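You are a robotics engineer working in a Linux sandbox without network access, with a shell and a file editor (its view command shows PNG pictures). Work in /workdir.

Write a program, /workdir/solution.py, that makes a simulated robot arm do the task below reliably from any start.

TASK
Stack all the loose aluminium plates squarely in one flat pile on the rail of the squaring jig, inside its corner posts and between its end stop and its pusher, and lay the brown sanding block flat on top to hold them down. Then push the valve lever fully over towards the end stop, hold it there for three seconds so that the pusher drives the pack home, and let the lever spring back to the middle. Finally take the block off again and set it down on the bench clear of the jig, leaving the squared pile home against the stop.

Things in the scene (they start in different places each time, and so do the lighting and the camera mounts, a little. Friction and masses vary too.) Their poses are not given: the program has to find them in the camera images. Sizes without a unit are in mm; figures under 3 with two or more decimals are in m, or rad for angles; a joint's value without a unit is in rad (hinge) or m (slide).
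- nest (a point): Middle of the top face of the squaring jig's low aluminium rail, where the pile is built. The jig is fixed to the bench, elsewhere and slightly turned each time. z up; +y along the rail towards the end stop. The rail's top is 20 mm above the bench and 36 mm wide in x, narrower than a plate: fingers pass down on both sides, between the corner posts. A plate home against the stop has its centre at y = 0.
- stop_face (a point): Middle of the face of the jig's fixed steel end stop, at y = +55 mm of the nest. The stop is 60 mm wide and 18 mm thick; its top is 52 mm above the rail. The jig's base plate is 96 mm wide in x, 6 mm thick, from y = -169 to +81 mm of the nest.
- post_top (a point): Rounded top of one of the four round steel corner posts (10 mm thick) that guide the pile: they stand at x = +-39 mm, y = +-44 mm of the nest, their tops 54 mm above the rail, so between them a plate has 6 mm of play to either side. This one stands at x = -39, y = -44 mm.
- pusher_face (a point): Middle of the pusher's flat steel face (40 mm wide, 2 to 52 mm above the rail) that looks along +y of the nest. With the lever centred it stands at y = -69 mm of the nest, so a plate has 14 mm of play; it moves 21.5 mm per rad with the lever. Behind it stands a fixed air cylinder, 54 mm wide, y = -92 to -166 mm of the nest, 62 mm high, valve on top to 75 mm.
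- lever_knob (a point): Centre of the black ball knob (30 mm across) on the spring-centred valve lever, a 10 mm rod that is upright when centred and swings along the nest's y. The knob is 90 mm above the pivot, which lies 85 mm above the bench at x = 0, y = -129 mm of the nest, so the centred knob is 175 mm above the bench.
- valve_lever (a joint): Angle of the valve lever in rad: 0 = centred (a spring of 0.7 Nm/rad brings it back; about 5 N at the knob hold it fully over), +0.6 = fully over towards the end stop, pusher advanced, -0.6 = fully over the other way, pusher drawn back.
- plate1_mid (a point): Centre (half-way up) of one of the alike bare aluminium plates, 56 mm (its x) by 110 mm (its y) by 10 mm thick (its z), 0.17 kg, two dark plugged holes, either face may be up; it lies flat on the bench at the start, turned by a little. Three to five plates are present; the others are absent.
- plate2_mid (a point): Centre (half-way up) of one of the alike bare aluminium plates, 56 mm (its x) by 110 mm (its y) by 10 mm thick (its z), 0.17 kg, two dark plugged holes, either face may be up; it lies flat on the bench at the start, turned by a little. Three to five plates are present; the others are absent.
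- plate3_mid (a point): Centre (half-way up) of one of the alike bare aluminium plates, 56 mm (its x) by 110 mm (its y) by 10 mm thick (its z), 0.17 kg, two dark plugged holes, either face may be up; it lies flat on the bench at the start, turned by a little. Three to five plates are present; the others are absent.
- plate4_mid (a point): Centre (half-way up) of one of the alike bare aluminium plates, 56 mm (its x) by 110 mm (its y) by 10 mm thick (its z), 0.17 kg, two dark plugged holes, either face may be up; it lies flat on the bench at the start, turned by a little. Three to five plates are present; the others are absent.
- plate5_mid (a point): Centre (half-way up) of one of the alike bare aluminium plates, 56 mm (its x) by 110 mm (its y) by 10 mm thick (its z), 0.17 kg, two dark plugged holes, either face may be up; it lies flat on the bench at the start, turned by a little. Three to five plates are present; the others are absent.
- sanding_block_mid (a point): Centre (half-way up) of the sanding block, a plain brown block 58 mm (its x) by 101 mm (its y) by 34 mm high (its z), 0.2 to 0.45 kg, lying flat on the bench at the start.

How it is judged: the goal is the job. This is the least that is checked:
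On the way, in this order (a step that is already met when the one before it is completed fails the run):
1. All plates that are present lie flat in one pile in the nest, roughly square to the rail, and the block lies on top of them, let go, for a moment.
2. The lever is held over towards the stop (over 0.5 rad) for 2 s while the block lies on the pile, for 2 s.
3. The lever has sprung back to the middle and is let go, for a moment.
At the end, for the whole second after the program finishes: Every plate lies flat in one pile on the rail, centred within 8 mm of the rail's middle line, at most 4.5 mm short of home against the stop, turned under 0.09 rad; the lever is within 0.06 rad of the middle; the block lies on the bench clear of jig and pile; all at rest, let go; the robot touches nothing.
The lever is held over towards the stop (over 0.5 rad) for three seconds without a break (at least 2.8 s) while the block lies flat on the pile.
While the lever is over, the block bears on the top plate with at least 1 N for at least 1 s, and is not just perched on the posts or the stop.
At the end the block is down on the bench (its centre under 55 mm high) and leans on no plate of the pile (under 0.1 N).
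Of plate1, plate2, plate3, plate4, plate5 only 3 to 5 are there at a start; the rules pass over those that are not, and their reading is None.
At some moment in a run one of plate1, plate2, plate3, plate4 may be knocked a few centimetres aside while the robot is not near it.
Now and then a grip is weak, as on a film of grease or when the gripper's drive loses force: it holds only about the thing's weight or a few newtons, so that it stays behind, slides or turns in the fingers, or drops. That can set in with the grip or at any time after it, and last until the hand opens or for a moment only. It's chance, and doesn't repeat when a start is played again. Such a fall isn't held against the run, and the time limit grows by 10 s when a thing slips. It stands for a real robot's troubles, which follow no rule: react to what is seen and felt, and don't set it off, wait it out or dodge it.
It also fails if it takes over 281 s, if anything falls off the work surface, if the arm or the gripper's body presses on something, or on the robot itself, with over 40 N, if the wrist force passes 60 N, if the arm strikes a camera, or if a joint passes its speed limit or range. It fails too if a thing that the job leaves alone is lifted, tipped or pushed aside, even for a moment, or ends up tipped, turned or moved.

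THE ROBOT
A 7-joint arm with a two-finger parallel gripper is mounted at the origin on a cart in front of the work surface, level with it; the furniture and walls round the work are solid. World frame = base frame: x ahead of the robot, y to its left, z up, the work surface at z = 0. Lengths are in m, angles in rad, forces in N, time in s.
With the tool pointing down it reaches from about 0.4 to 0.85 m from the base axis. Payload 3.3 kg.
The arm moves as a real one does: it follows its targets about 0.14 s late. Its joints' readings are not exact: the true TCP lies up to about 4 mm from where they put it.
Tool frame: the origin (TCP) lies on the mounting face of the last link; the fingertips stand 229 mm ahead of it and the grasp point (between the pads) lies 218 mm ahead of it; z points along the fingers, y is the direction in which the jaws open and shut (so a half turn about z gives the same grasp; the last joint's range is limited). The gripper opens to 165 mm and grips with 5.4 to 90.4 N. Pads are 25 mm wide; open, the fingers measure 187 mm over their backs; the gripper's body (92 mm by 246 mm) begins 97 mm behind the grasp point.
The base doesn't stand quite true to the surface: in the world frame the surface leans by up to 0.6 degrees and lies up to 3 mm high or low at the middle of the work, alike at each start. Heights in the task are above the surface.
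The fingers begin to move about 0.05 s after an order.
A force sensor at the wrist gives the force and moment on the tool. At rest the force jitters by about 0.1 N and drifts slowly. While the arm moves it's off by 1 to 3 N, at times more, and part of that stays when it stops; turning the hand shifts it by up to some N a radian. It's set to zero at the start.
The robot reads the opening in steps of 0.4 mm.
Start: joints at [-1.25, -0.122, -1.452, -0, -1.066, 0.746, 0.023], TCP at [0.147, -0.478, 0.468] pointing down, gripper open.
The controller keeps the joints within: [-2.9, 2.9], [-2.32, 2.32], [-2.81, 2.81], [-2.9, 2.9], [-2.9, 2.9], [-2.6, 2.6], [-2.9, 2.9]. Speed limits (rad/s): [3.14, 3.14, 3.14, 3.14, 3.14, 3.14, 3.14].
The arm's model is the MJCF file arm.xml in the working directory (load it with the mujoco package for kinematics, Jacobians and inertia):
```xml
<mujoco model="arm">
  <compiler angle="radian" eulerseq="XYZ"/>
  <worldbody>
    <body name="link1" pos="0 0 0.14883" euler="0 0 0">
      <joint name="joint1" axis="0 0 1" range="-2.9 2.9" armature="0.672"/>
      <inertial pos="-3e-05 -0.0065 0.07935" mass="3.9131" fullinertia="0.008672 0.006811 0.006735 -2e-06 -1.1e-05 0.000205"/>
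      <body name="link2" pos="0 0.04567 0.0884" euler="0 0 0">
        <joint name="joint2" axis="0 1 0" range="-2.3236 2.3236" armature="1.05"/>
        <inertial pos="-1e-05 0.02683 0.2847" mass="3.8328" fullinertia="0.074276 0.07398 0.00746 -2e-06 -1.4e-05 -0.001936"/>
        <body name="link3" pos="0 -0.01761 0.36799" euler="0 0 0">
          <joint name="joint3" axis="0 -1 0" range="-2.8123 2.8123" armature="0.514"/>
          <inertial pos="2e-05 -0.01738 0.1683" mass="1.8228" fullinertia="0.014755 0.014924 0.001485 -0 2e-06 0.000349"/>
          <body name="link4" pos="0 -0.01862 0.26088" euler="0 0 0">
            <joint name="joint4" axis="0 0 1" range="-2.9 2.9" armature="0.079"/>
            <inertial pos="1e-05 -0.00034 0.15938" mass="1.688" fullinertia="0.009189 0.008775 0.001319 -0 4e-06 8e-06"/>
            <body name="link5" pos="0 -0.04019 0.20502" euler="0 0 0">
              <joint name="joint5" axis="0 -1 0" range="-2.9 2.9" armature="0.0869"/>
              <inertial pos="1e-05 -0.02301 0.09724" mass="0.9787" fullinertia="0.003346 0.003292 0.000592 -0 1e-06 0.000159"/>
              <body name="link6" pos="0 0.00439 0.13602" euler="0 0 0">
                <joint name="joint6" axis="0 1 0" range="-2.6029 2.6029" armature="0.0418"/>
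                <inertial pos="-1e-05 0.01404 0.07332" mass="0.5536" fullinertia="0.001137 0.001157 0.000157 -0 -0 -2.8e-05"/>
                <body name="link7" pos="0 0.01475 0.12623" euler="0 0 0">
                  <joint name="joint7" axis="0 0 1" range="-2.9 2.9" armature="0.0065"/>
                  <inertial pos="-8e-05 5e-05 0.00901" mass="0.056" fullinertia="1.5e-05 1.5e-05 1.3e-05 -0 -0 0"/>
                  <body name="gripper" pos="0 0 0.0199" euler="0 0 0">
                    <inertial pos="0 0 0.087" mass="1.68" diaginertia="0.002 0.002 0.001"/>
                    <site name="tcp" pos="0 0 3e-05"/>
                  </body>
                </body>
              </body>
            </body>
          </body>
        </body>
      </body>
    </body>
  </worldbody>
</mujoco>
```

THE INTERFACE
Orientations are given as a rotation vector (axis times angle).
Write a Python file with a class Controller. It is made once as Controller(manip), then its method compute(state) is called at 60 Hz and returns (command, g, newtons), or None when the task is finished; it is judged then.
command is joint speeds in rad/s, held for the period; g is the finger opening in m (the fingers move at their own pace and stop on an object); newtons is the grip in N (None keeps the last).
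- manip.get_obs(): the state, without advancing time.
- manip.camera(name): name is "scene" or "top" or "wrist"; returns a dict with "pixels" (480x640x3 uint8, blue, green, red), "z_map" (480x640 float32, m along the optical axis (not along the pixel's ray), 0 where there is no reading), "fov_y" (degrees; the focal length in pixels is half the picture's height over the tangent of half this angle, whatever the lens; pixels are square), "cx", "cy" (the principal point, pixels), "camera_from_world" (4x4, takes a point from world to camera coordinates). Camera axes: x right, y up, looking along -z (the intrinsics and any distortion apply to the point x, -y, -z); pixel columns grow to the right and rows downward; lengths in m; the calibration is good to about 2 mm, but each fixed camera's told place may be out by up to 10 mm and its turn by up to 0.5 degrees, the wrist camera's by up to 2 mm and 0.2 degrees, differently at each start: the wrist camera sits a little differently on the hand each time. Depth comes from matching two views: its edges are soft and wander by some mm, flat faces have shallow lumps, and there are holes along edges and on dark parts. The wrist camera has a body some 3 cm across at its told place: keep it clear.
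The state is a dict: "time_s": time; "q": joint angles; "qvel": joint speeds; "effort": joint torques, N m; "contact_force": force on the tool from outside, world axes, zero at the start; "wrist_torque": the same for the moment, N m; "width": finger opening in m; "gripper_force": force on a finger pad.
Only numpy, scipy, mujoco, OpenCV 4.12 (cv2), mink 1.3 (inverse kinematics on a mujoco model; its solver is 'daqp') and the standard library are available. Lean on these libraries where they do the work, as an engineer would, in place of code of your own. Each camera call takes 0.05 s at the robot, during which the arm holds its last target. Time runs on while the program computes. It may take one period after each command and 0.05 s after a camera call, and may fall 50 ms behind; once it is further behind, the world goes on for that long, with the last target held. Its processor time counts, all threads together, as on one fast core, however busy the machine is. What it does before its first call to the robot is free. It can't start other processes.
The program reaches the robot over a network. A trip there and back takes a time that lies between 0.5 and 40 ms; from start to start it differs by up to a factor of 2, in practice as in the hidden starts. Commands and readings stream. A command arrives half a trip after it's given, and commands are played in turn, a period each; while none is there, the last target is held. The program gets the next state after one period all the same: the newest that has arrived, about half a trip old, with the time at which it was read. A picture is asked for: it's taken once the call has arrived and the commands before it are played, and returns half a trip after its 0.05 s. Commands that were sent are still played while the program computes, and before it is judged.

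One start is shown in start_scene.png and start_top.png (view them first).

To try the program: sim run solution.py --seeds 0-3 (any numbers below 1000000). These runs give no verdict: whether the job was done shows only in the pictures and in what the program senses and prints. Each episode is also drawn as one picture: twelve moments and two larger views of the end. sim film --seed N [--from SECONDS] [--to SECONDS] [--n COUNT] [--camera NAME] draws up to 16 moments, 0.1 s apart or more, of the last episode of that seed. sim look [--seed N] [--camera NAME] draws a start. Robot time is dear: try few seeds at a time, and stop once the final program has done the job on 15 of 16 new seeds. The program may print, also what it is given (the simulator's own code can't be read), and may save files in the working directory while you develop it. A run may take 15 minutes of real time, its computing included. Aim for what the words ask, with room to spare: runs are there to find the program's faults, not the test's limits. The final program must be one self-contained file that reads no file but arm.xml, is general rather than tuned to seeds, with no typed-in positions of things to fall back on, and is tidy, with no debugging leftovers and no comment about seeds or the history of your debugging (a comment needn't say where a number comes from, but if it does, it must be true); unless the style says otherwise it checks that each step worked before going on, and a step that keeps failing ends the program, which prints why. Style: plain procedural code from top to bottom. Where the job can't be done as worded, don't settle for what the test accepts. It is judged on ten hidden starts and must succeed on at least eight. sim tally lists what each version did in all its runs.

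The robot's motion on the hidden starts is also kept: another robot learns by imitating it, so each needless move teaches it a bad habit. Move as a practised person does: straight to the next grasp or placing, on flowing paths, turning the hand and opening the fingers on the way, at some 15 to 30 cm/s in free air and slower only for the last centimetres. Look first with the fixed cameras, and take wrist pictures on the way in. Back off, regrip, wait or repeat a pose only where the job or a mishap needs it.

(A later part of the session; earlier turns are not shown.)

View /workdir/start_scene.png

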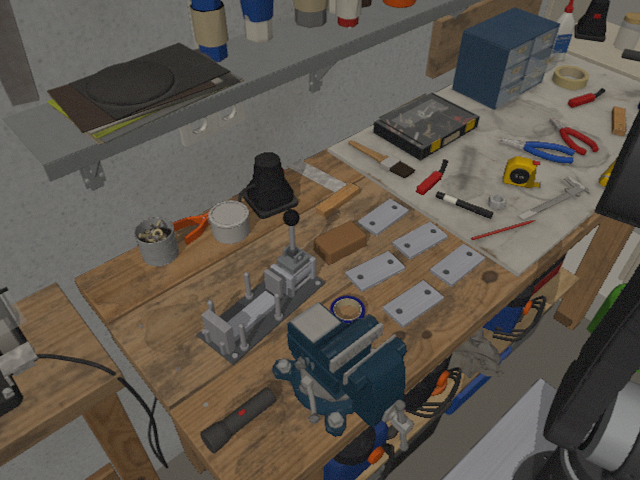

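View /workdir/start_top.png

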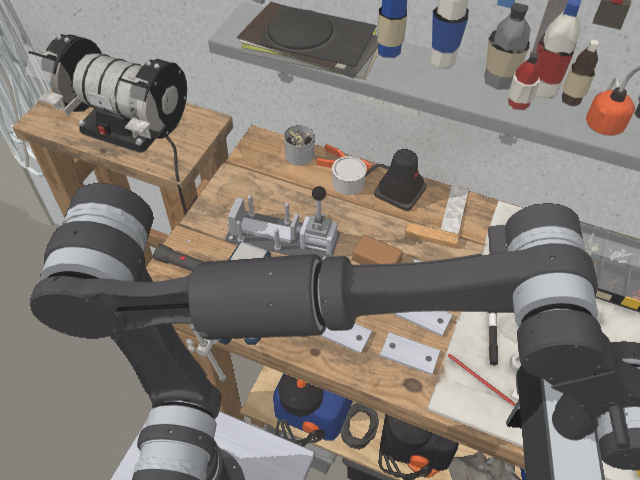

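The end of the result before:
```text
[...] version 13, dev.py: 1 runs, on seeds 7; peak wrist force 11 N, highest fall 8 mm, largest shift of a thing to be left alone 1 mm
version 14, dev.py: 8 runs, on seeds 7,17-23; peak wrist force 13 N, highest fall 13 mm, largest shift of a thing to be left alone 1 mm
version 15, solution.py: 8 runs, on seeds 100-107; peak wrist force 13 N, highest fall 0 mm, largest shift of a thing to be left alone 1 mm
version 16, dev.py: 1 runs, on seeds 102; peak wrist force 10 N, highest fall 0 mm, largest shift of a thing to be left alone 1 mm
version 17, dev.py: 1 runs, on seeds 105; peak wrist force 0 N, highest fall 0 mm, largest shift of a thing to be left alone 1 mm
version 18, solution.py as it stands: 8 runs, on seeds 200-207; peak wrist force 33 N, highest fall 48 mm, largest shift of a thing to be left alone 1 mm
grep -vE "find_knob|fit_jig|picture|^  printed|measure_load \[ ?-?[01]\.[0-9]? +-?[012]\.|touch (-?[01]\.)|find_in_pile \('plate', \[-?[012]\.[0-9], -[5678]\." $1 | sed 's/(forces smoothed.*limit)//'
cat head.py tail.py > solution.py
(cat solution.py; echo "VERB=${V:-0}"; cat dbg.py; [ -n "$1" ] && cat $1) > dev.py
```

```bash
cd /workdir && sed -n 354,680p solution.py
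```

```bash
cd /workdir && sed -n 680,965p solution.py; cat dbg.py lg.py
```

```text
        return None
    if (sides[~inner] < 0).mean() < 0.5 or (sides[flank] < 0).mean() < 0.35:
        return None
    return plane @ pose_of(x, y, yaw=yaw)


def fit_jig(points, guess, scales):
    """Slide and turn the jig's model onto the points; returns the nest's pose and the share that fits."""
    for scale in scales:
        local = to_local(guess, points)
        local = local[(jig_distance(local) < 4 * scale) & (local[:, 2] > -RAIL_HEIGHT + 0.003)]
        local = local[::len(local) // 1200 + 1]
        fit = least_squares(lambda p: jig_distance(to_local(pose_of(*p[:2], yaw=p[2]), local)), np.zeros(3),
                            loss="cauchy", f_scale=scale, x_scale=[1, 1, 10], ftol=1e-3, max_nfev=8)
        guess = guess @ pose_of(*fit.x[:2], yaw=fit.x[2])
    return guess, np.mean(np.abs(fit.fun) < 2 * scales[-1])


def find_knob(view, around):
    """Middle of what the camera sees of the lever's knob near a point, or None."""
    points, _ = cloud(view, 2)
    for _ in range(2):
        near = points[box_distance(points, around, [0.045, 0.045, 0.02]) < 0]
        if len(near) < 6:
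            return None
        around = np.array([*np.median(near[:, :2], axis=0), around[2]])
    return around


def find_jig(view):
    """Rough pose of the nest: swing the model round whatever stands as high as the knob. Or None."""
    points, _ = cloud(view, 1)
    points = points[in_reach(points)]
    high = points[np.abs(points[:, 2] - RAIL_HEIGHT - KNOB[2]) < 0.012]
    low = points[(points[:, 2] > 0.012) & (points[:, 2] < 0.08)][::6]
    best, best_count = None, 100
    while len(high):
        together = np.linalg.norm(high - high[0], axis=1) < 0.04
        knob, high = high[together].mean(axis=0), high[~together]
        near = low[np.linalg.norm(low[:, :2] - knob[:2], axis=1) < 0.22]
        for yaw in np.arange(-0.6, 0.61, 0.06):
            pose = pose_of(*knob[:2], RAIL_HEIGHT, yaw=yaw) @ pose_of(y=-KNOB[1])
            count = np.sum(np.abs(jig_distance(to_local(pose, near))) < 0.006)
            if count > best_count:
                best, best_count = pose, count
    return None if best is None else fit_jig(points[::2], best, (0.005, 0.002))[0]


def find_in_pile(job, view, kind, height):
    """Pose of a thing that lies flat and square in the nest with its upper face at a height, or None."""
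    pose = fit_face(view, kind, job.nest @ pose_of(y=PLACE_Y, z=height), reach=0.012)
    if pose is None:
        return None
    x, y, z, roll, pitch, yaw = vector_of(np.linalg.inv(job.nest) @ pose)
    square = abs(x) < 0.009 and abs(y - PLACE_Y) < 0.014 and abs(yaw) < 0.16
    return pose if square and abs(z - height) < 0.004 and np.hypot(roll, pitch) < 0.05 else None


def pile_height(job):
    return job.piled * PLATE.size[2]


def is_pile_bare(job, view):
    """Whether nothing lies on or across the top of the pile."""
    top = job.nest @ pose_of(y=PLACE_Y, z=pile_height(job))
    seen, _, valid = sight(view, to_world(top, grid(PLATE.face / 2 - 0.004, 0.003).reshape(-1, 3)))
    above = box_distance(to_local(top, seen), [0, 0, 0.025], [0.03, 0.054, 0.02]) < 0
    return np.mean(valid & above) < 0.08


def measure_load(view, kind, held):
    """How far the end of the thing held at `held` has sagged and slid, or None if it does not show."""
    top = view.hand @ held
    strip = grid([0.018, 0.014], 0.0005).reshape(-1, 3) + [0, kind.size[1] / 2, 0]
    seen, _, valid = sight(view, to_world(top, strip))
    local = to_local(top, seen[valid])
    local = local[np.abs(local[:, 2]) < 0.03]
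    if len(local) < 150:
        return None
    level = np.percentile(local[:, 2], 70, method="nearest")
    end = np.percentile(local[np.abs(local[:, 2] - level) < 0.003, 1], 98)
    return -level, end - kind.face[1] / 2


# ---------------------------------------------------------------- choosing grasps and free places

def outline_points(kind, pose):
    """Points over a thing's upper face."""
    return to_world(pose, grid(kind.size / 2, 0.004).reshape(-1, 3))


def lever_points(nest):
    rod = np.linspace(KNOB - [0, 0, LEVER_LENGTH], KNOB, 20)
    ball = KNOB + KNOB_RADIUS * np.vstack([np.eye(3), -np.eye(3)])
    return to_world(nest, np.repeat(np.vstack([rod, ball]), 3, axis=0))


def obstacles(job, but=None):
    """Points on everything known to be in the way, leaving out the thing at the pose `but`."""
    things = [(PLATE, pose) for pose in job.loose] + [(BLOCK, job.block)]
    return np.vstack([job.clutter, lever_points(job.nest)]
                     + [outline_points(kind, pose) for kind, pose in things if pose is not but])


def gap_to(points, boxes):
    """Distance from boxes to the points, passing over the two nearest points as noise."""
    distances = np.min([box_distance(points, *box) for box in boxes], axis=0)
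    return np.partition(distances, 2)[2] if len(distances) > 2 else np.inf


def hand_clearance(points, hand, opening):
    """Distance of the points from the hand, which is the same to the left and right."""
    local = to_local(hand, points)
    local[:, 0] = np.abs(local[:, 0])
    local = local[(local[:, 0] < 0.14) & (np.abs(local[:, 1]) < 0.11) & (local[:, 2] > -0.01)]
    return gap_to(local, np.array([
        [[opening / 2 + 0.0055, 0, 0.015], [0.0055, 0.0125, 0.015]],    # fingertip
        [[opening / 2 + 0.008, 0, 0.045], [0.008, 0.0125, 0.015]],      # finger
        [[opening / 2 + 0.013, 0, 0.085], [0.013, 0.015, 0.025]],       # root of the finger
        [[opening / 2 + 0.015, 0, 0.12], [0.03, 0.025, 0.012]],         # carriage
        [[0, 0, 0.178], [0.123, 0.035, 0.052]],                         # body
        [[0, 0.06, 0.18], [0.02, 0.03, 0.06]],                          # camera
        [[0, 0, 0.34], [0.06, 0.06, 0.11]],                             # wrist
    ]))


def square_grasp(kind, pose):
    """The usual grasp: across the middle. `held` is the thing's pose in the hand."""
    held = pose_of(y=kind.ahead, z=kind.bite)
    return SimpleNamespace(hand=pose @ np.linalg.inv(held), held=held, span=kind.size[0],
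                           opening=kind.size[0] + PLAY, square=True)


def is_uncovered(points, kind, pose):
    """Whether none of the points lie on top of a thing."""
    return gap_to(to_local(pose, points), [([0, 0, 0.012], [*(kind.size[:2] / 2 - 0.004), 0.008])]) > 0


def lies_flat(kind, pose):
    """Whether a thing lies flat on the bench, as far as the scene camera can tell."""
    return abs(pose[2, 3] - kind.size[2]) < 0.004 and tilt(pose) < 0.2


def is_easy(job, kind, pose):
    """Whether a thing lies flat and straight in the open, with room for the usual grasp."""
    yaw = vector_of(pose)[5]
    if not lies_flat(kind, pose) or abs(yaw) > 0.6 or min(distance(pose, spot) for spot in job.spots) > 0.06:
        return False
    flat = pose_of(*pose[:2, 3], kind.size[2], yaw=yaw)
    grasp, points = square_grasp(kind, flat), obstacles(job, pose)
    return is_uncovered(points, kind, flat) and hand_clearance(points, grasp.hand, grasp.opening) > 0.004


def is_clear_of_jig(job, kind, pose, margin):
    return jig_distance(to_local(job.nest, outline_points(kind, pose))).min() > margin


def within_turn(pose, yaw):
    """The pose turned by yaw, or by a half turn more if that keeps the last joint inside its range."""
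    turned = pose @ pose_of(yaw=yaw)
    heading = np.arctan2(turned[1, 0], turned[0, 0]) if abs(turned[2, 0]) < 0.8 else -1.0
    return turned if abs(heading + 1.0) <= np.pi / 2 else turned @ pose_of(yaw=np.pi)


def way_down(job, hand):
    """Waypoints from above the lever's height to just short of a hand pose, round the edge of the shelf."""
    near = vector_of(hand @ pose_of(z=0.045))
    corners = [*product((-0.123, 0.123), (-0.046, 0.046), (0.108, 0.23)),      # of the gripper's body
               *product((-0.07, 0.07), (-0.07, 0.07), [0.42])]                  # of the wrist
    x = min(near[0], job.shelf - 0.012 - np.max(np.array(corners) @ hand[0, :3]))
    return np.array([x, near[1], HIGH, *near[3:]]), np.array([x, near[1], max(near[2], 0.08), *near[3:]]), near


def is_way_clear(job, points, hand, opening):
    """Whether the way down to a hand pose clears the points, with the wrist well out from the arm's base."""
    high, low, near = way_down(job, hand)
    way = np.vstack([np.linspace(high, low, 5), np.linspace(low, near, 4)])
    return (np.linalg.norm(to_world(hand, 0.375 * UP)[:2]) > 0.28
            and all(hand_clearance(points, pose_of(*stop), opening) > 0 for stop in way))


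def grasp_options(kind, pose):
    """Ways to take a thing as (cost, grasp), from the usual one to those along it, off its middle or leaning."""
    middle = pose @ pose_of(z=-kind.size[2] / 2)
    for lengthwise, offsets in ((0, (0, 0.012, -0.012, 0.025, -0.025, 0.04, -0.04)), (1, (0, 0.012, -0.012))):
        aligned, span = within_turn(middle, lengthwise * np.pi / 2), kind.size[lengthwise]
        slope = np.arcsin(aligned[2, 0])
        upright = np.arctan2(-aligned[2, 1], aligned[2, 2])
        cants = (0.0, slope) if 0.05 < abs(slope) < 0.4 else (0.0,)
        leans = [0.0] + [upright + lean for lean in (0, 0.25, -0.25) if abs(upright + lean) > 0.05]
        for offset, cant, lean, play in product(offsets, cants, leans, (PLAY, PLAY / 2)):
            depth = kind.bite - kind.size[2] / 2 + span / 2 * abs(np.sin(cant)) + 0.008 * abs(np.sin(lean))
            in_thing = pose_of(y=offset - kind.ahead * (1 - lengthwise), roll=lean) @ pose_of(z=-depth)
            hand = aligned @ in_thing @ pose_of(z=depth, pitch=cant) @ pose_of(z=-depth)
            cost = 0.002 * lengthwise + 0.04 * abs(offset) + 0.001 * (bool(cant) + bool(lean)) + 0.06 * (PLAY - play)
            held = facing_forward(np.linalg.inv(aligned @ in_thing) @ pose)
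            yield cost, SimpleNamespace(hand=hand, held=held, span=span, opening=span + play,
                                        square=not (lengthwise or offset or cant or lean))


def plan_grasp(job, kind, pose, points):
    """The cheapest grasp that clears the bench and the points, on the way down as well; or None."""
    points = points[box_distance(to_local(pose, points), -UP * kind.size[2] / 2, kind.size / 2) > 0.003]
    points = points[np.linalg.norm(points[:, :2] - pose[:2, 3], axis=1) < 0.17 + 0.6 * points[:, 2]]
    if tilt(pose) < 0.7 and not is_uncovered(points, kind, pose):
        return None
    best, best_score, ample = None, -np.inf, 0.004
    for cost, grasp in sorted(grasp_options(kind, pose), key=lambda option: option[0]):
        tips = np.array(list(product((-1, 1), (-1, 1), [0]))) * [grasp.opening / 2 + 0.011, 0.0125, 0]
        lift = max(0.0, 0.002 - to_local(job.bench, to_world(grasp.hand, tips))[:, 2].min())
        if ample - cost <= best_score or lift > kind.bite - 0.003 or tilt(grasp.hand) > 0.7:
            continue
        grasp.hand, grasp.held = grasp.hand @ pose_of(z=lift), pose_of(z=-lift) @ grasp.held
        gap = hand_clearance(points, grasp.hand, grasp.opening)
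        score = min(gap, ample) - cost - 0.5 * lift
        if gap > 0 and score > best_score and is_way_clear(job, points, grasp.hand, grasp.opening):
            best, best_score = grasp, score
    return best


def free_place(rob, job, kind, grasp):
    """Hand pose that lays the load on a bare part of the bench, among the places where things started.

    The hand leans, mostly away from the shelf, to bring the load level or near enough to topple flat.
    """
    points = obstacles(job, job.block if kind is BLOCK else None)
    normal = grasp.held[:3, 2] * np.sign(grasp.held[2, 2] + 1e-9)
    roll = np.arctan2(normal[1], normal[2])
    lean = pose_of(roll=0.7 if abs(roll) > 1.2 else np.clip(roll, -0.25, 0.7))
    corners = to_world(lean @ grasp.held, np.array(list(product((-0.5, 0.5), (-0.5, 0.5), (-1, 0)))) * kind.size)
    foot = np.array([*corners[:, :2].mean(axis=0), corners[:, 2].min()])
    quarter = np.pi / 2 * (grasp.span > kind.size[0])
    here = hand_pose(rob)
    options = sorted(product(job.spots, (0, -0.025, 0.025), (0, -0.025, 0.025)),
                     key=lambda option: distance(option[0], here) + 8 * np.hypot(*option[1:]))
    for spot, dx, dy in options:
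        place = seated(spot @ pose_of(dx, dy), job.bench, 0.0)
        hand = within_turn(place, quarter) @ pose_of(*-foot) @ lean
        room = [(np.zeros(3), [*(kind.size[:2] / 2 + [0.024, 0.008]), 0.1])]
        if (is_clear_of_jig(job, kind, place, 0.05) and gap_to(to_local(place, points), room) > 0
                and hand_clearance(points, hand, grasp.opening) > 0.004
                and (grasp.square or is_way_clear(job, points, hand, grasp.opening))):
            return hand
    raise Failure(f"there is no free place on the bench for the {kind.name}")


# ---------------------------------------------------------------- moving the arm

def make_robot(manip):
    model = mujoco.MjModel.from_xml_path("arm.xml")
    return SimpleNamespace(
        manip=manip, state=None, target=mink.Configuration(model), actual=mink.Configuration(model),
        reach=mink.FrameTask("tcp", "site", position_cost=1.0, orientation_cost=0.5),
        posture=mink.PostureTask(model, cost=0.01),
        limits=[mink.ConfigurationLimit(model),
                mink.VelocityLimit(model, {model.joint(i).name: 2.2 for i in range(model.njnt)})],
        goal=None, trail=deque(maxlen=len(SMOOTHING)), opening=None, usual_force=np.zeros(3), force_limit=BUMP,
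        load=None, camera_fix=np.eye(4), hand_in_camera=None)


def hand_pose(rob):
    rob.actual.update(rob.state["q"])
    return rob.actual.get_transform_frame_to_world("tcp", "site").as_matrix() @ TOOL_IN_HAND


def halt(rob):
    """Drop the rest of the path and stay where the hand is."""
    rob.goal = vector_of(hand_pose(rob))
    rob.trail.extend([rob.goal] * len(SMOOTHING))


def tick(rob):
    """One control period along the smoothed path, watching the wrist force and the load."""
    rob.trail.append(rob.goal)
    rob.reach.set_target(mink.SE3.from_matrix(pose_of(*SMOOTHING @ np.array(rob.trail)) @ TOOL_IN_HAND))
    speeds = mink.solve_ik(rob.target, [rob.reach, rob.posture], PERIOD, "daqp", damping=1e-6, limits=rob.limits)
    rob.target.integrate_inplace(speeds, PERIOD)
    yield speeds, rob.opening, GRIP
    change = rob.state["contact_force"] - rob.usual_force
    rob.usual_force = rob.usual_force + 0.07 * change
    if np.linalg.norm(change) > rob.force_limit:
        halt(rob)
        rob.usual_force = rob.state["contact_force"]
        raise Bump("the hand ran into something")
    if rob.load and rob.state["width"] < rob.load.grasp.span - 0.008:
        kind, rob.load = rob.load.kind, None
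        raise Slip(kind)


def wait(rob, seconds):
    for _ in range(round(seconds / PERIOD)):
        yield from tick(rob)


def move(rob, goal, speed):
    """Lead the path to a pose or pose vector. The hand trails behind, so one move flows into the next."""
    goal = vector_of(goal) if goal.ndim == 2 else goal
    change = goal - rob.goal
    seconds = max(np.linalg.norm(change[:3]) / speed, np.linalg.norm(change[3:]) / TURN_RATE)
    for point in np.linspace(rob.goal, goal, max(round(seconds / PERIOD), 1) + 1)[1:]:
        rob.goal = point
        yield from tick(rob)


def arrive(rob, within=0.0015, axes=3):
    """Let the hand catch up with the end of the path (in x and y only if axes is 2)."""
    for _ in range(round(0.8 / PERIOD)):
        if np.linalg.norm((hand_pose(rob)[:3, 3] - rob.goal[:3])[:axes]) < within:
            return
        yield from tick(rob)


def feel_way(rob, legs):
    """Follow (goal, speed, force limit) legs until something is touched; returns whether it was."""
    try:
        for goal, speed, force_limit in legs:
            rob.force_limit = force_limit
            yield from move(rob, goal, speed)
        yield from arrive(rob)
    except Bump:
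        return True
    finally:
        rob.force_limit = BUMP
    return False


def set_jaws(rob, opening):
```

```text
def set_jaws(rob, opening):
    """Open or close the jaws and wait until they are there or have stopped on something."""
    rob.opening, widths = opening, deque(maxlen=6)
    for count in range(round(1.5 / PERIOD)):
        yield from tick(rob)
        widths.append(rob.state["width"])
        stopped = count > 10 and np.ptp(widths) < 0.0005
        if abs(widths[-1] - opening) < 0.003 or stopped:
            return


def at_height(pose, z):
    vector = vector_of(pose) if pose.ndim == 2 else pose.copy()
    vector[2] = z
    return vector


def by_jig(job, x, y, height, pitch=0.0):
    """A hand pose square to the jig, at a height above the bench."""
    return job.nest @ pose_of(x, y, height - RAIL_HEIGHT, pitch=pitch)


def beside_lever(job):
    """The two ends of the lane past the lever: on the side of the plates, and on the side of the nest."""
    return by_jig(job, -BYPASS, KNOB[1] - 0.055, CARRY), by_jig(job, -BYPASS, KNOB[1] + 0.04, CARRY)


def rise_high(rob, job):
    """Climb out from wherever the hand is to above the lever."""
    if rob.goal[2] > HIGH - 0.01:
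        return
    high, _, near = way_down(job, pose_of(*rob.goal))
    if rob.goal[2] < 0.08:
        yield from move(rob, near, STEADY)
    yield from move(rob, at_height(high, max(rob.goal[2], 0.08)), FAST)
    yield from move(rob, high, FAST)


def wrist_view(rob):
    view = make_view(rob.manip.camera("wrist"), np.eye(4))
    view.hand = view.pose @ rob.hand_in_camera
    view.pose = view.pose @ rob.camera_fix
    return view


def fixed_view(rob, job, name):
    return make_view(rob.manip.camera(name), job.corrections[name])


# ---------------------------------------------------------------- the first look

def centre_wrist_camera(rob):
    """Note where the wrist camera sits on the hand, and correct it sideways by the open jaws it sees."""
    view = make_view(rob.manip.camera("wrist"), np.eye(4))
    hand = hand_pose(rob)
    rob.hand_in_camera = np.linalg.inv(view.pose) @ hand
    x, y, z = to_local(hand, cloud(view, 2)[0]).T
    pads = x[(np.abs(z - 0.035) < 0.02) & (np.abs(y) < 0.008) & (np.abs(np.abs(x) - rob.state["width"] / 2) < 0.006)]
    if min(np.sum(pads > 0), np.sum(pads < 0)) > 20:
        off_centre = (np.median(pads[pads > 0]) + np.median(pads[pads < 0])) / 2
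        rob.camera_fix = pose_of(*rob.hand_in_camera[:3, 0] * -off_centre)


def first_look(rob):
    """Find the jig, the plates, the block and everything that is in the way, with the fixed cameras."""
    job = SimpleNamespace(
        corrections={},         # per fixed camera
        aligned=False,          # whether the scene camera has been squared with the wrist camera
        nest_measured=False,    # whether the wrist camera has placed the jig
        bench=np.eye(4),        # as last seen by the wrist camera
        piled=0,
        home=None,              # whether the pile was seen home; None if not seen
        at_nest=False,          # whether the hand is at the nest rather than beyond the lever
        last_seen=None,         # where the thing being handled was last known to be
        plain_pick=False,       # whether it was taken there with the usual grasp
        searching=False,        # whether a mishap calls for a close look first
        leads=[])               # other places where a stray plate may lie
    pictures = {name: rob.manip.camera(name) for name in ("top", "scene")}
    for name, picture in pictures.items():
        job.corrections[name] = levelling(make_view(picture, np.eye(4)))
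    view = make_view(pictures["scene"], job.corrections["scene"])
    for _ in range(TRIES):
        job.nest, job.block = find_jig(view), find_block(view)
        job.loose = [pose for pose in find_plates(view) if lies_flat(PLATE, pose)]
        if job.nest is not None and job.block is not None and len(job.loose) >= 3:
            break
        view = fixed_view(rob, job, "scene")
    else:
        raise Failure("the scene camera does not show the jig, the block and at least three plates")
    job.total, job.scene_nest = len(job.loose), job.nest.copy()
    job.centred_knob = find_knob(make_view(pictures["top"], job.corrections["top"]), to_world(job.nest, KNOB))
    job.spots = [pose_of(*pose[:2, 3], yaw=vector_of(pose)[5]) for pose in job.loose + [job.block]]

    points = solid_points(view, 2, 0.03)
    x, y, z = points.T
    points = points[(x > 0.25) & (np.abs(y) < 0.45) & (z > 0.008) & (z < 0.45)]
    for kind, spot in zip([PLATE] * job.total + [BLOCK], job.spots):
        points = points[box_distance(to_local(spot, points)[:, :2], 0, kind.size[:2] / 2) > kind.size[2] + 0.003]
    job.clutter = points
    overhead = points[(points[:, 2] > 0.3) & (points[:, 0] > job.nest[0, 3]), 0]
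    job.shelf = np.percentile(overhead, 2) if len(overhead) else np.inf
    print(f"found the jig, the block and {job.total} plates")
    return job


def align_cameras(job, view):
    """Shift all that the scene camera reported so that it agrees with a wrist picture of the plates."""
    job.bench = find_bench(view)
    shifts = []
    for pose in sorted(job.loose, key=lambda pose: distance(pose, view.pose))[:3]:
        seen = fit_face(view, PLATE, seated(pose, job.bench, PLATE.size[2]), reach=0.028, turn=0.06)
        if seen is not None:
            shifts.append(seen[:2, 3] - pose[:2, 3])
    if not shifts:
        raise Mishap("the wrist camera does not find the plates where the scene camera saw them")
    shift = np.median(shifts, axis=0)
    for pose in [job.nest, job.scene_nest, job.block, job.corrections["scene"], *job.loose, *job.spots]:
        pose[:2, 3] += shift
    job.clutter[:, :2] += shift
    job.shelf += shift[0]
    job.aligned = True


def is_part_of_jig(job, kind, pose):
    """Whether a supposed plate or block is really a piece of the jig or a plate already in the pile."""
    inside = to_local(job.nest, outline_points(kind, pose @ pose_of(z=-kind.size[2] / 2)))
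    pile = box_distance(inside, [0, PLACE_Y, 0], [0.034, 0.062, pile_height(job)])
    return np.mean(np.minimum(jig_distance(inside), pile) < 0) > 0.25


def loose_plates(rob, job, camera):
    """The plates that a fixed camera sees outside the nest."""
    return [pose for pose in find_plates(fixed_view(rob, job, camera))
            if distance(pose, job.nest) > 0.03 and not is_part_of_jig(job, PLATE, pose)]


# ---------------------------------------------------------------- picking up

def close_on(rob, kind, grasp):
    """Go down the last stretch to a grasp and grip."""
    if (yield from feel_way(rob, [(grasp.hand @ pose_of(z=kind.bite + 0.006), STEADY / 2, 8.0),
                                  (grasp.hand, SLOW * (1 if kind is PLATE else 2), 6.0)])):
        if to_local(grasp.hand, hand_pose(rob)[:3, 3])[2] > kind.bite - 0.003:
            raise Mishap(f"a finger came down on something beside the {kind.name}")
        yield from move(rob, pose_of(*rob.goal) @ pose_of(z=0.001), SLOW)
    yield from set_jaws(rob, grasp.span - 0.025)
    if abs(rob.state["width"] - grasp.span) > 0.005:
        raise Mishap(f"the jaws did not close on the {kind.name}")
    rob.load = SimpleNamespace(kind=kind, grasp=grasp)


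def leave_nest(rob, job):
    """Lift out of the nest and take the lane past the lever, from where the wrist camera sees the pile."""
    yield from move(rob, at_height(rob.goal, by_jig(job, 0, 0, ENTRY)[2, 3]), STEADY)
    for stop in beside_lever(job)[::-1]:
        yield from move(rob, stop, FAST * 0.85)
    job.at_nest = False


def pick_from_bench(rob, job, kind, pose):
    """Pick up a thing that lies in the open, checking its place with the wrist camera on the way down."""
    def above(height, back):
        """Over the thing, set back so that its end shows past the bracket that blocks the camera's view."""
        return seated(pose, job.bench, height) @ pose_of(y=-back)

    rob.opening = kind.size[0] + PLAY
    job.last_seen, job.plain_pick = pose, True
    if not job.aligned:
        yield from move(rob, above(CARRY, 0.09), FAST)
        yield from move(rob, above(HOVER + 0.025, 0.015), FAST)
        align_cameras(job, wrist_view(rob))
    yield from move(rob, above(max(HOVER, kind.size[2] + 0.05), kind.ahead + 0.010), FAST)
    yield from move(rob, above(kind.size[2] + 0.022, kind.ahead + 0.008), STEADY)
    yield from arrive(rob, within=0.005, axes=2)
    view = wrist_view(rob)
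    job.bench = find_bench(view)
    seen = fit_face(view, kind, seated(pose, job.bench, kind.size[2]), reach=0.012)
    if seen is None or distance(seen, pose) > 0.012:
        moved = fit_face(view, kind, seated(pose, job.bench, kind.size[2]), reach=0.08, turn=0.48)
        job.last_seen = pose if moved is None else moved
        raise Mishap(f"the {kind.name} is not where it was")
    grasp = square_grasp(kind, seated(seen, job.bench, kind.size[2]))
    yield from move(rob, at_height(grasp.hand, rob.goal[2] - 0.006), STEADY / 2)
    yield from close_on(rob, kind, grasp)
    job.loose = [other for other in job.loose if other is not pose]
    yield from move(rob, grasp.hand @ pose_of(z=HOVER - 0.005), STEADY)


def look_down_at(rob, job, spot):
    """Wrist picture of a spot, from above the lever's height."""
    yield from rise_high(rob, job)
    yield from move(rob, np.array([min(spot[0, 3], job.shelf - 0.15), spot[1, 3] - 0.11, HIGH, 0, 0, 0]), FAST)
    yield from arrive(rob, within=0.004)
    job.at_nest = False
    view = wrist_view(rob)
    job.bench = find_bench(view)
    if not job.aligned:
        align_cameras(job, view)
    return view


def sightings(rob, job, kind):
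    """Where the fixed cameras see things of a kind, nearest first to where one was lost."""
    if kind is BLOCK:
        poses = [find_block(fixed_view(rob, job, camera)) for camera in ("scene", "top")]
        return [pose for pose in poses if pose is not None]
    poses = loose_plates(rob, job, "scene") + loose_plates(rob, job, "top")
    return sorted(poses, key=lambda pose: distance(pose, job.last_seen))


def count_pile(job, view):
    """Count one more plate if the picture shows it square on the pile; returns whether it does."""
    if find_in_pile(job, view, PLATE, pile_height(job) + PLATE.size[2]) is None:
        return False
    job.piled += 1
    return True


def is_block_on_pile(job, view):
    return find_in_pile(job, view, BLOCK, pile_height(job) + BLOCK.size[2]) is not None


def is_block_put_away(job, view):
    """Whether the block lies flat on the bench, clear of the jig; notes where."""
    pose = find_block(view)
    if pose is None or tilt(pose, job.bench[:3, 2]) > 0.08 or to_local(job.bench, pose[:3, 3])[2] > 0.038:
        return False
    job.last_seen = pose
    return is_clear_of_jig(job, BLOCK, pose, 0.04)


def candidates(job, view, kind, spot, seen):
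    """Poses of the things of a kind near a spot in a wrist picture, nearest first; `seen` are hints."""
    found = find_plates(view) if kind is PLATE else [find_block(view)]
    flat = seated(pose_of(*spot[:2, 3]), job.bench, kind.size[2])
    found += [*seen, fit_face(view, kind, flat, reach=0.08, turn=np.pi / 2)]
    poses = []
    for guess in found:
        if guess is None or distance(guess, spot) > 0.14 or any(distance(guess, pose) < 0.04 for pose in poses):
            continue
        pose = guess if tilt(guess) > 1.2 else fit_face(view, kind, guess, reach=0.025)
        if pose is not None and not is_part_of_jig(job, kind, pose):
            poses.append(pose)
    return sorted(poses, key=lambda pose: distance(pose, spot))


def search(rob, job, kind, is_in_place):
    """Look closely for a lost or awkward thing; returns a grasp, or None if is_in_place(job, view) holds."""
    seen = sightings(rob, job, kind)
    nearby = [pose for pose in seen if distance(pose, job.last_seen) < 0.12]
    around = [pose_of(job.last_seen[0, 3] + dx, job.last_seen[1, 3] + dy)
              for dx, dy in ((0, 0), (0, 0.08), (0, -0.08), (-0.1, 0), (0.1, 0))]
    reason = "is nowhere to be seen"
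    for spot in nearby[:1] + around[:1] + seen + job.leads[::-1] + around[1:] + [job.nest]:
        view = yield from look_down_at(rob, job, spot)
        if is_in_place(job, view):
            return None
        points = solid_points(view, 2, 0.012)
        heights = to_local(job.bench, points)[:, 2]
        points = points[(heights > 0.004) & (heights < 0.2)]
        points = np.vstack([points, lever_points(job.nest), job.clutter[job.clutter[:, 2] > 0.1]])
        for pose in candidates(job, view, kind, spot, seen):
            grasp = plan_grasp(job, kind, pose, points)
            if grasp:
                job.loose = [other for other in job.loose if distance(other, pose) > 0.04]
                job.last_seen = pose
                return grasp
            reason = "lies where the fingers cannot get at it"
    raise Failure(f"the {kind.name} {reason}")


def pick_from_anywhere(rob, job, kind, grasp):
    """Come down from high up to a planned grasp, grip, and lift out as far as the surroundings need."""
    rob.opening, job.plain_pick = grasp.opening, False
    high, low, near = way_down(job, grasp.hand)
    for stop, speed in ((high, FAST), (low, FAST), (near, STEADY)):
        yield from move(rob, stop, speed)
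    yield from arrive(rob, within=0.02)
    yield from close_on(rob, kind, grasp)
    yield from move(rob, near, STEADY / 2)
    if not grasp.square or abs(near[5]) > 0.6 or to_local(job.nest, near[:3])[1] > KNOB[1] - 0.12:
        yield from move(rob, low, STEADY)
        yield from move(rob, high, FAST)


def fetch(rob, job, kind, pose):

# ======== development wrapper
import pickle as _pk, os as _os, time as _tm, traceback as _tb
def _wrap(name, fmt):
    f = globals()[name]
    def g(*a, **k):
        t = _tm.process_time(); r = f(*a, **k)
        print(f"  [{_C.robot.state['time_s']:.2f}] {name} {fmt(a, r)} ({(_tm.process_time()-t)*1e3:.0f}ms)"); return r
    globals()[name] = g
def _v(p): return None if p is None else (vector_of(p)*1e3).round(1).tolist()
_wrap('find_in_pile', lambda a, r: (a[2].name, None if r is None else _v(np.linalg.inv(a[0].nest) @ r)))
_wrap('measure_load', lambda a, r: None if r is None else (np.array(r)*1e3).round(1))
_wrap('fit_jig', lambda a, r: (_v(r[0]), _v(np.linalg.inv(a[1]) @ r[0])[:2], round(r[1], 2)))
_wrap('plan_grasp', lambda a, r: (_v(a[2]), r and (_v(r.held), r.opening, r.square)))
_wrap('find_knob', lambda a, r: None if r is None else (r*1e3).round(1))
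_lu = looks_undisturbed
def looks_undisturbed(rob, job):
    r = _lu(rob, job); print('SCENE', r, [_v(np.linalg.inv(job.scene_nest) @ p) for p in find_plates(make_view(_C.mm.pics[-1][1], job.corrections['scene']))]); return r
if VERB: _wrap('fit_face', lambda a, r: (a[1].name, _v(r), None if r is None else _v(np.linalg.inv(a[2]) @ r)))
_lt = lower_and_touch
def lower_and_touch(rob, hand, doubt):
    r = yield from _lt(rob, hand, doubt); print(f"  [{rob.state['time_s']:.2f}] touch {r*1e3:.1f}"); return r
_Base = Controller
class _M:
    def __init__(s, m): s.m = m; s.pics = []
    def camera(s, n):
        c = s.m.camera(n); s.pics.append((n, c, _C.robot.state['time_s'])); return c
class Controller(_Base):
    def __init__(s, m):
        global _C
        _C = s; s.mm = _M(m); s.log = []; super().__init__(s.mm); s.inj = None; s.n = 0; s.had = False; s.rng = None
    def compute(s, st):
        try: r = super().compute(st)
        except Exception: _tb.print_exc(); print(_tb.format_exc()); r = None
        s.log.append((st, s.robot.goal, s.robot.opening, bool(s.robot.load)))
        if r is not None: r = inject(s, st, r)
        if r is None:
            f = f"/workdir/d/r_{int(abs(s.mm.pics[1][1]['camera_from_world'][0,3])*1e6)}.pkl"
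            fr = s.commands.gi_frame
            _pk.dump(s.log, open(f, 'wb')); print('log', f)
            for i in range(0, len(s.mm.pics), 20): _pk.dump(s.mm.pics[i:i+20], open(f + f'.{i//20}', 'wb'))
        return r
def inject(s, st, r): return r
import sys
from u import *
from solution import *
log=pickle.load(open(f'd/r_{sys.argv[1]}.pkl','rb'))
for i,(st,g,o,l) in enumerate(log):
  if float(sys.argv[2])<=st['time_s']<=float(sys.argv[3]) and i%int(sys.argv[4])==0:
    h=vector_of(fk(st['q'])@TOOL_IN_HAND);g=h if g is None else g
    print(round(st['time_s'],2),(h[:3]*1e3).round(1),((h-g)*1e3).round(1),st['contact_force'].round(1),round(st['width']*1e3,1),round(st['gripper_force'],1),l)
```

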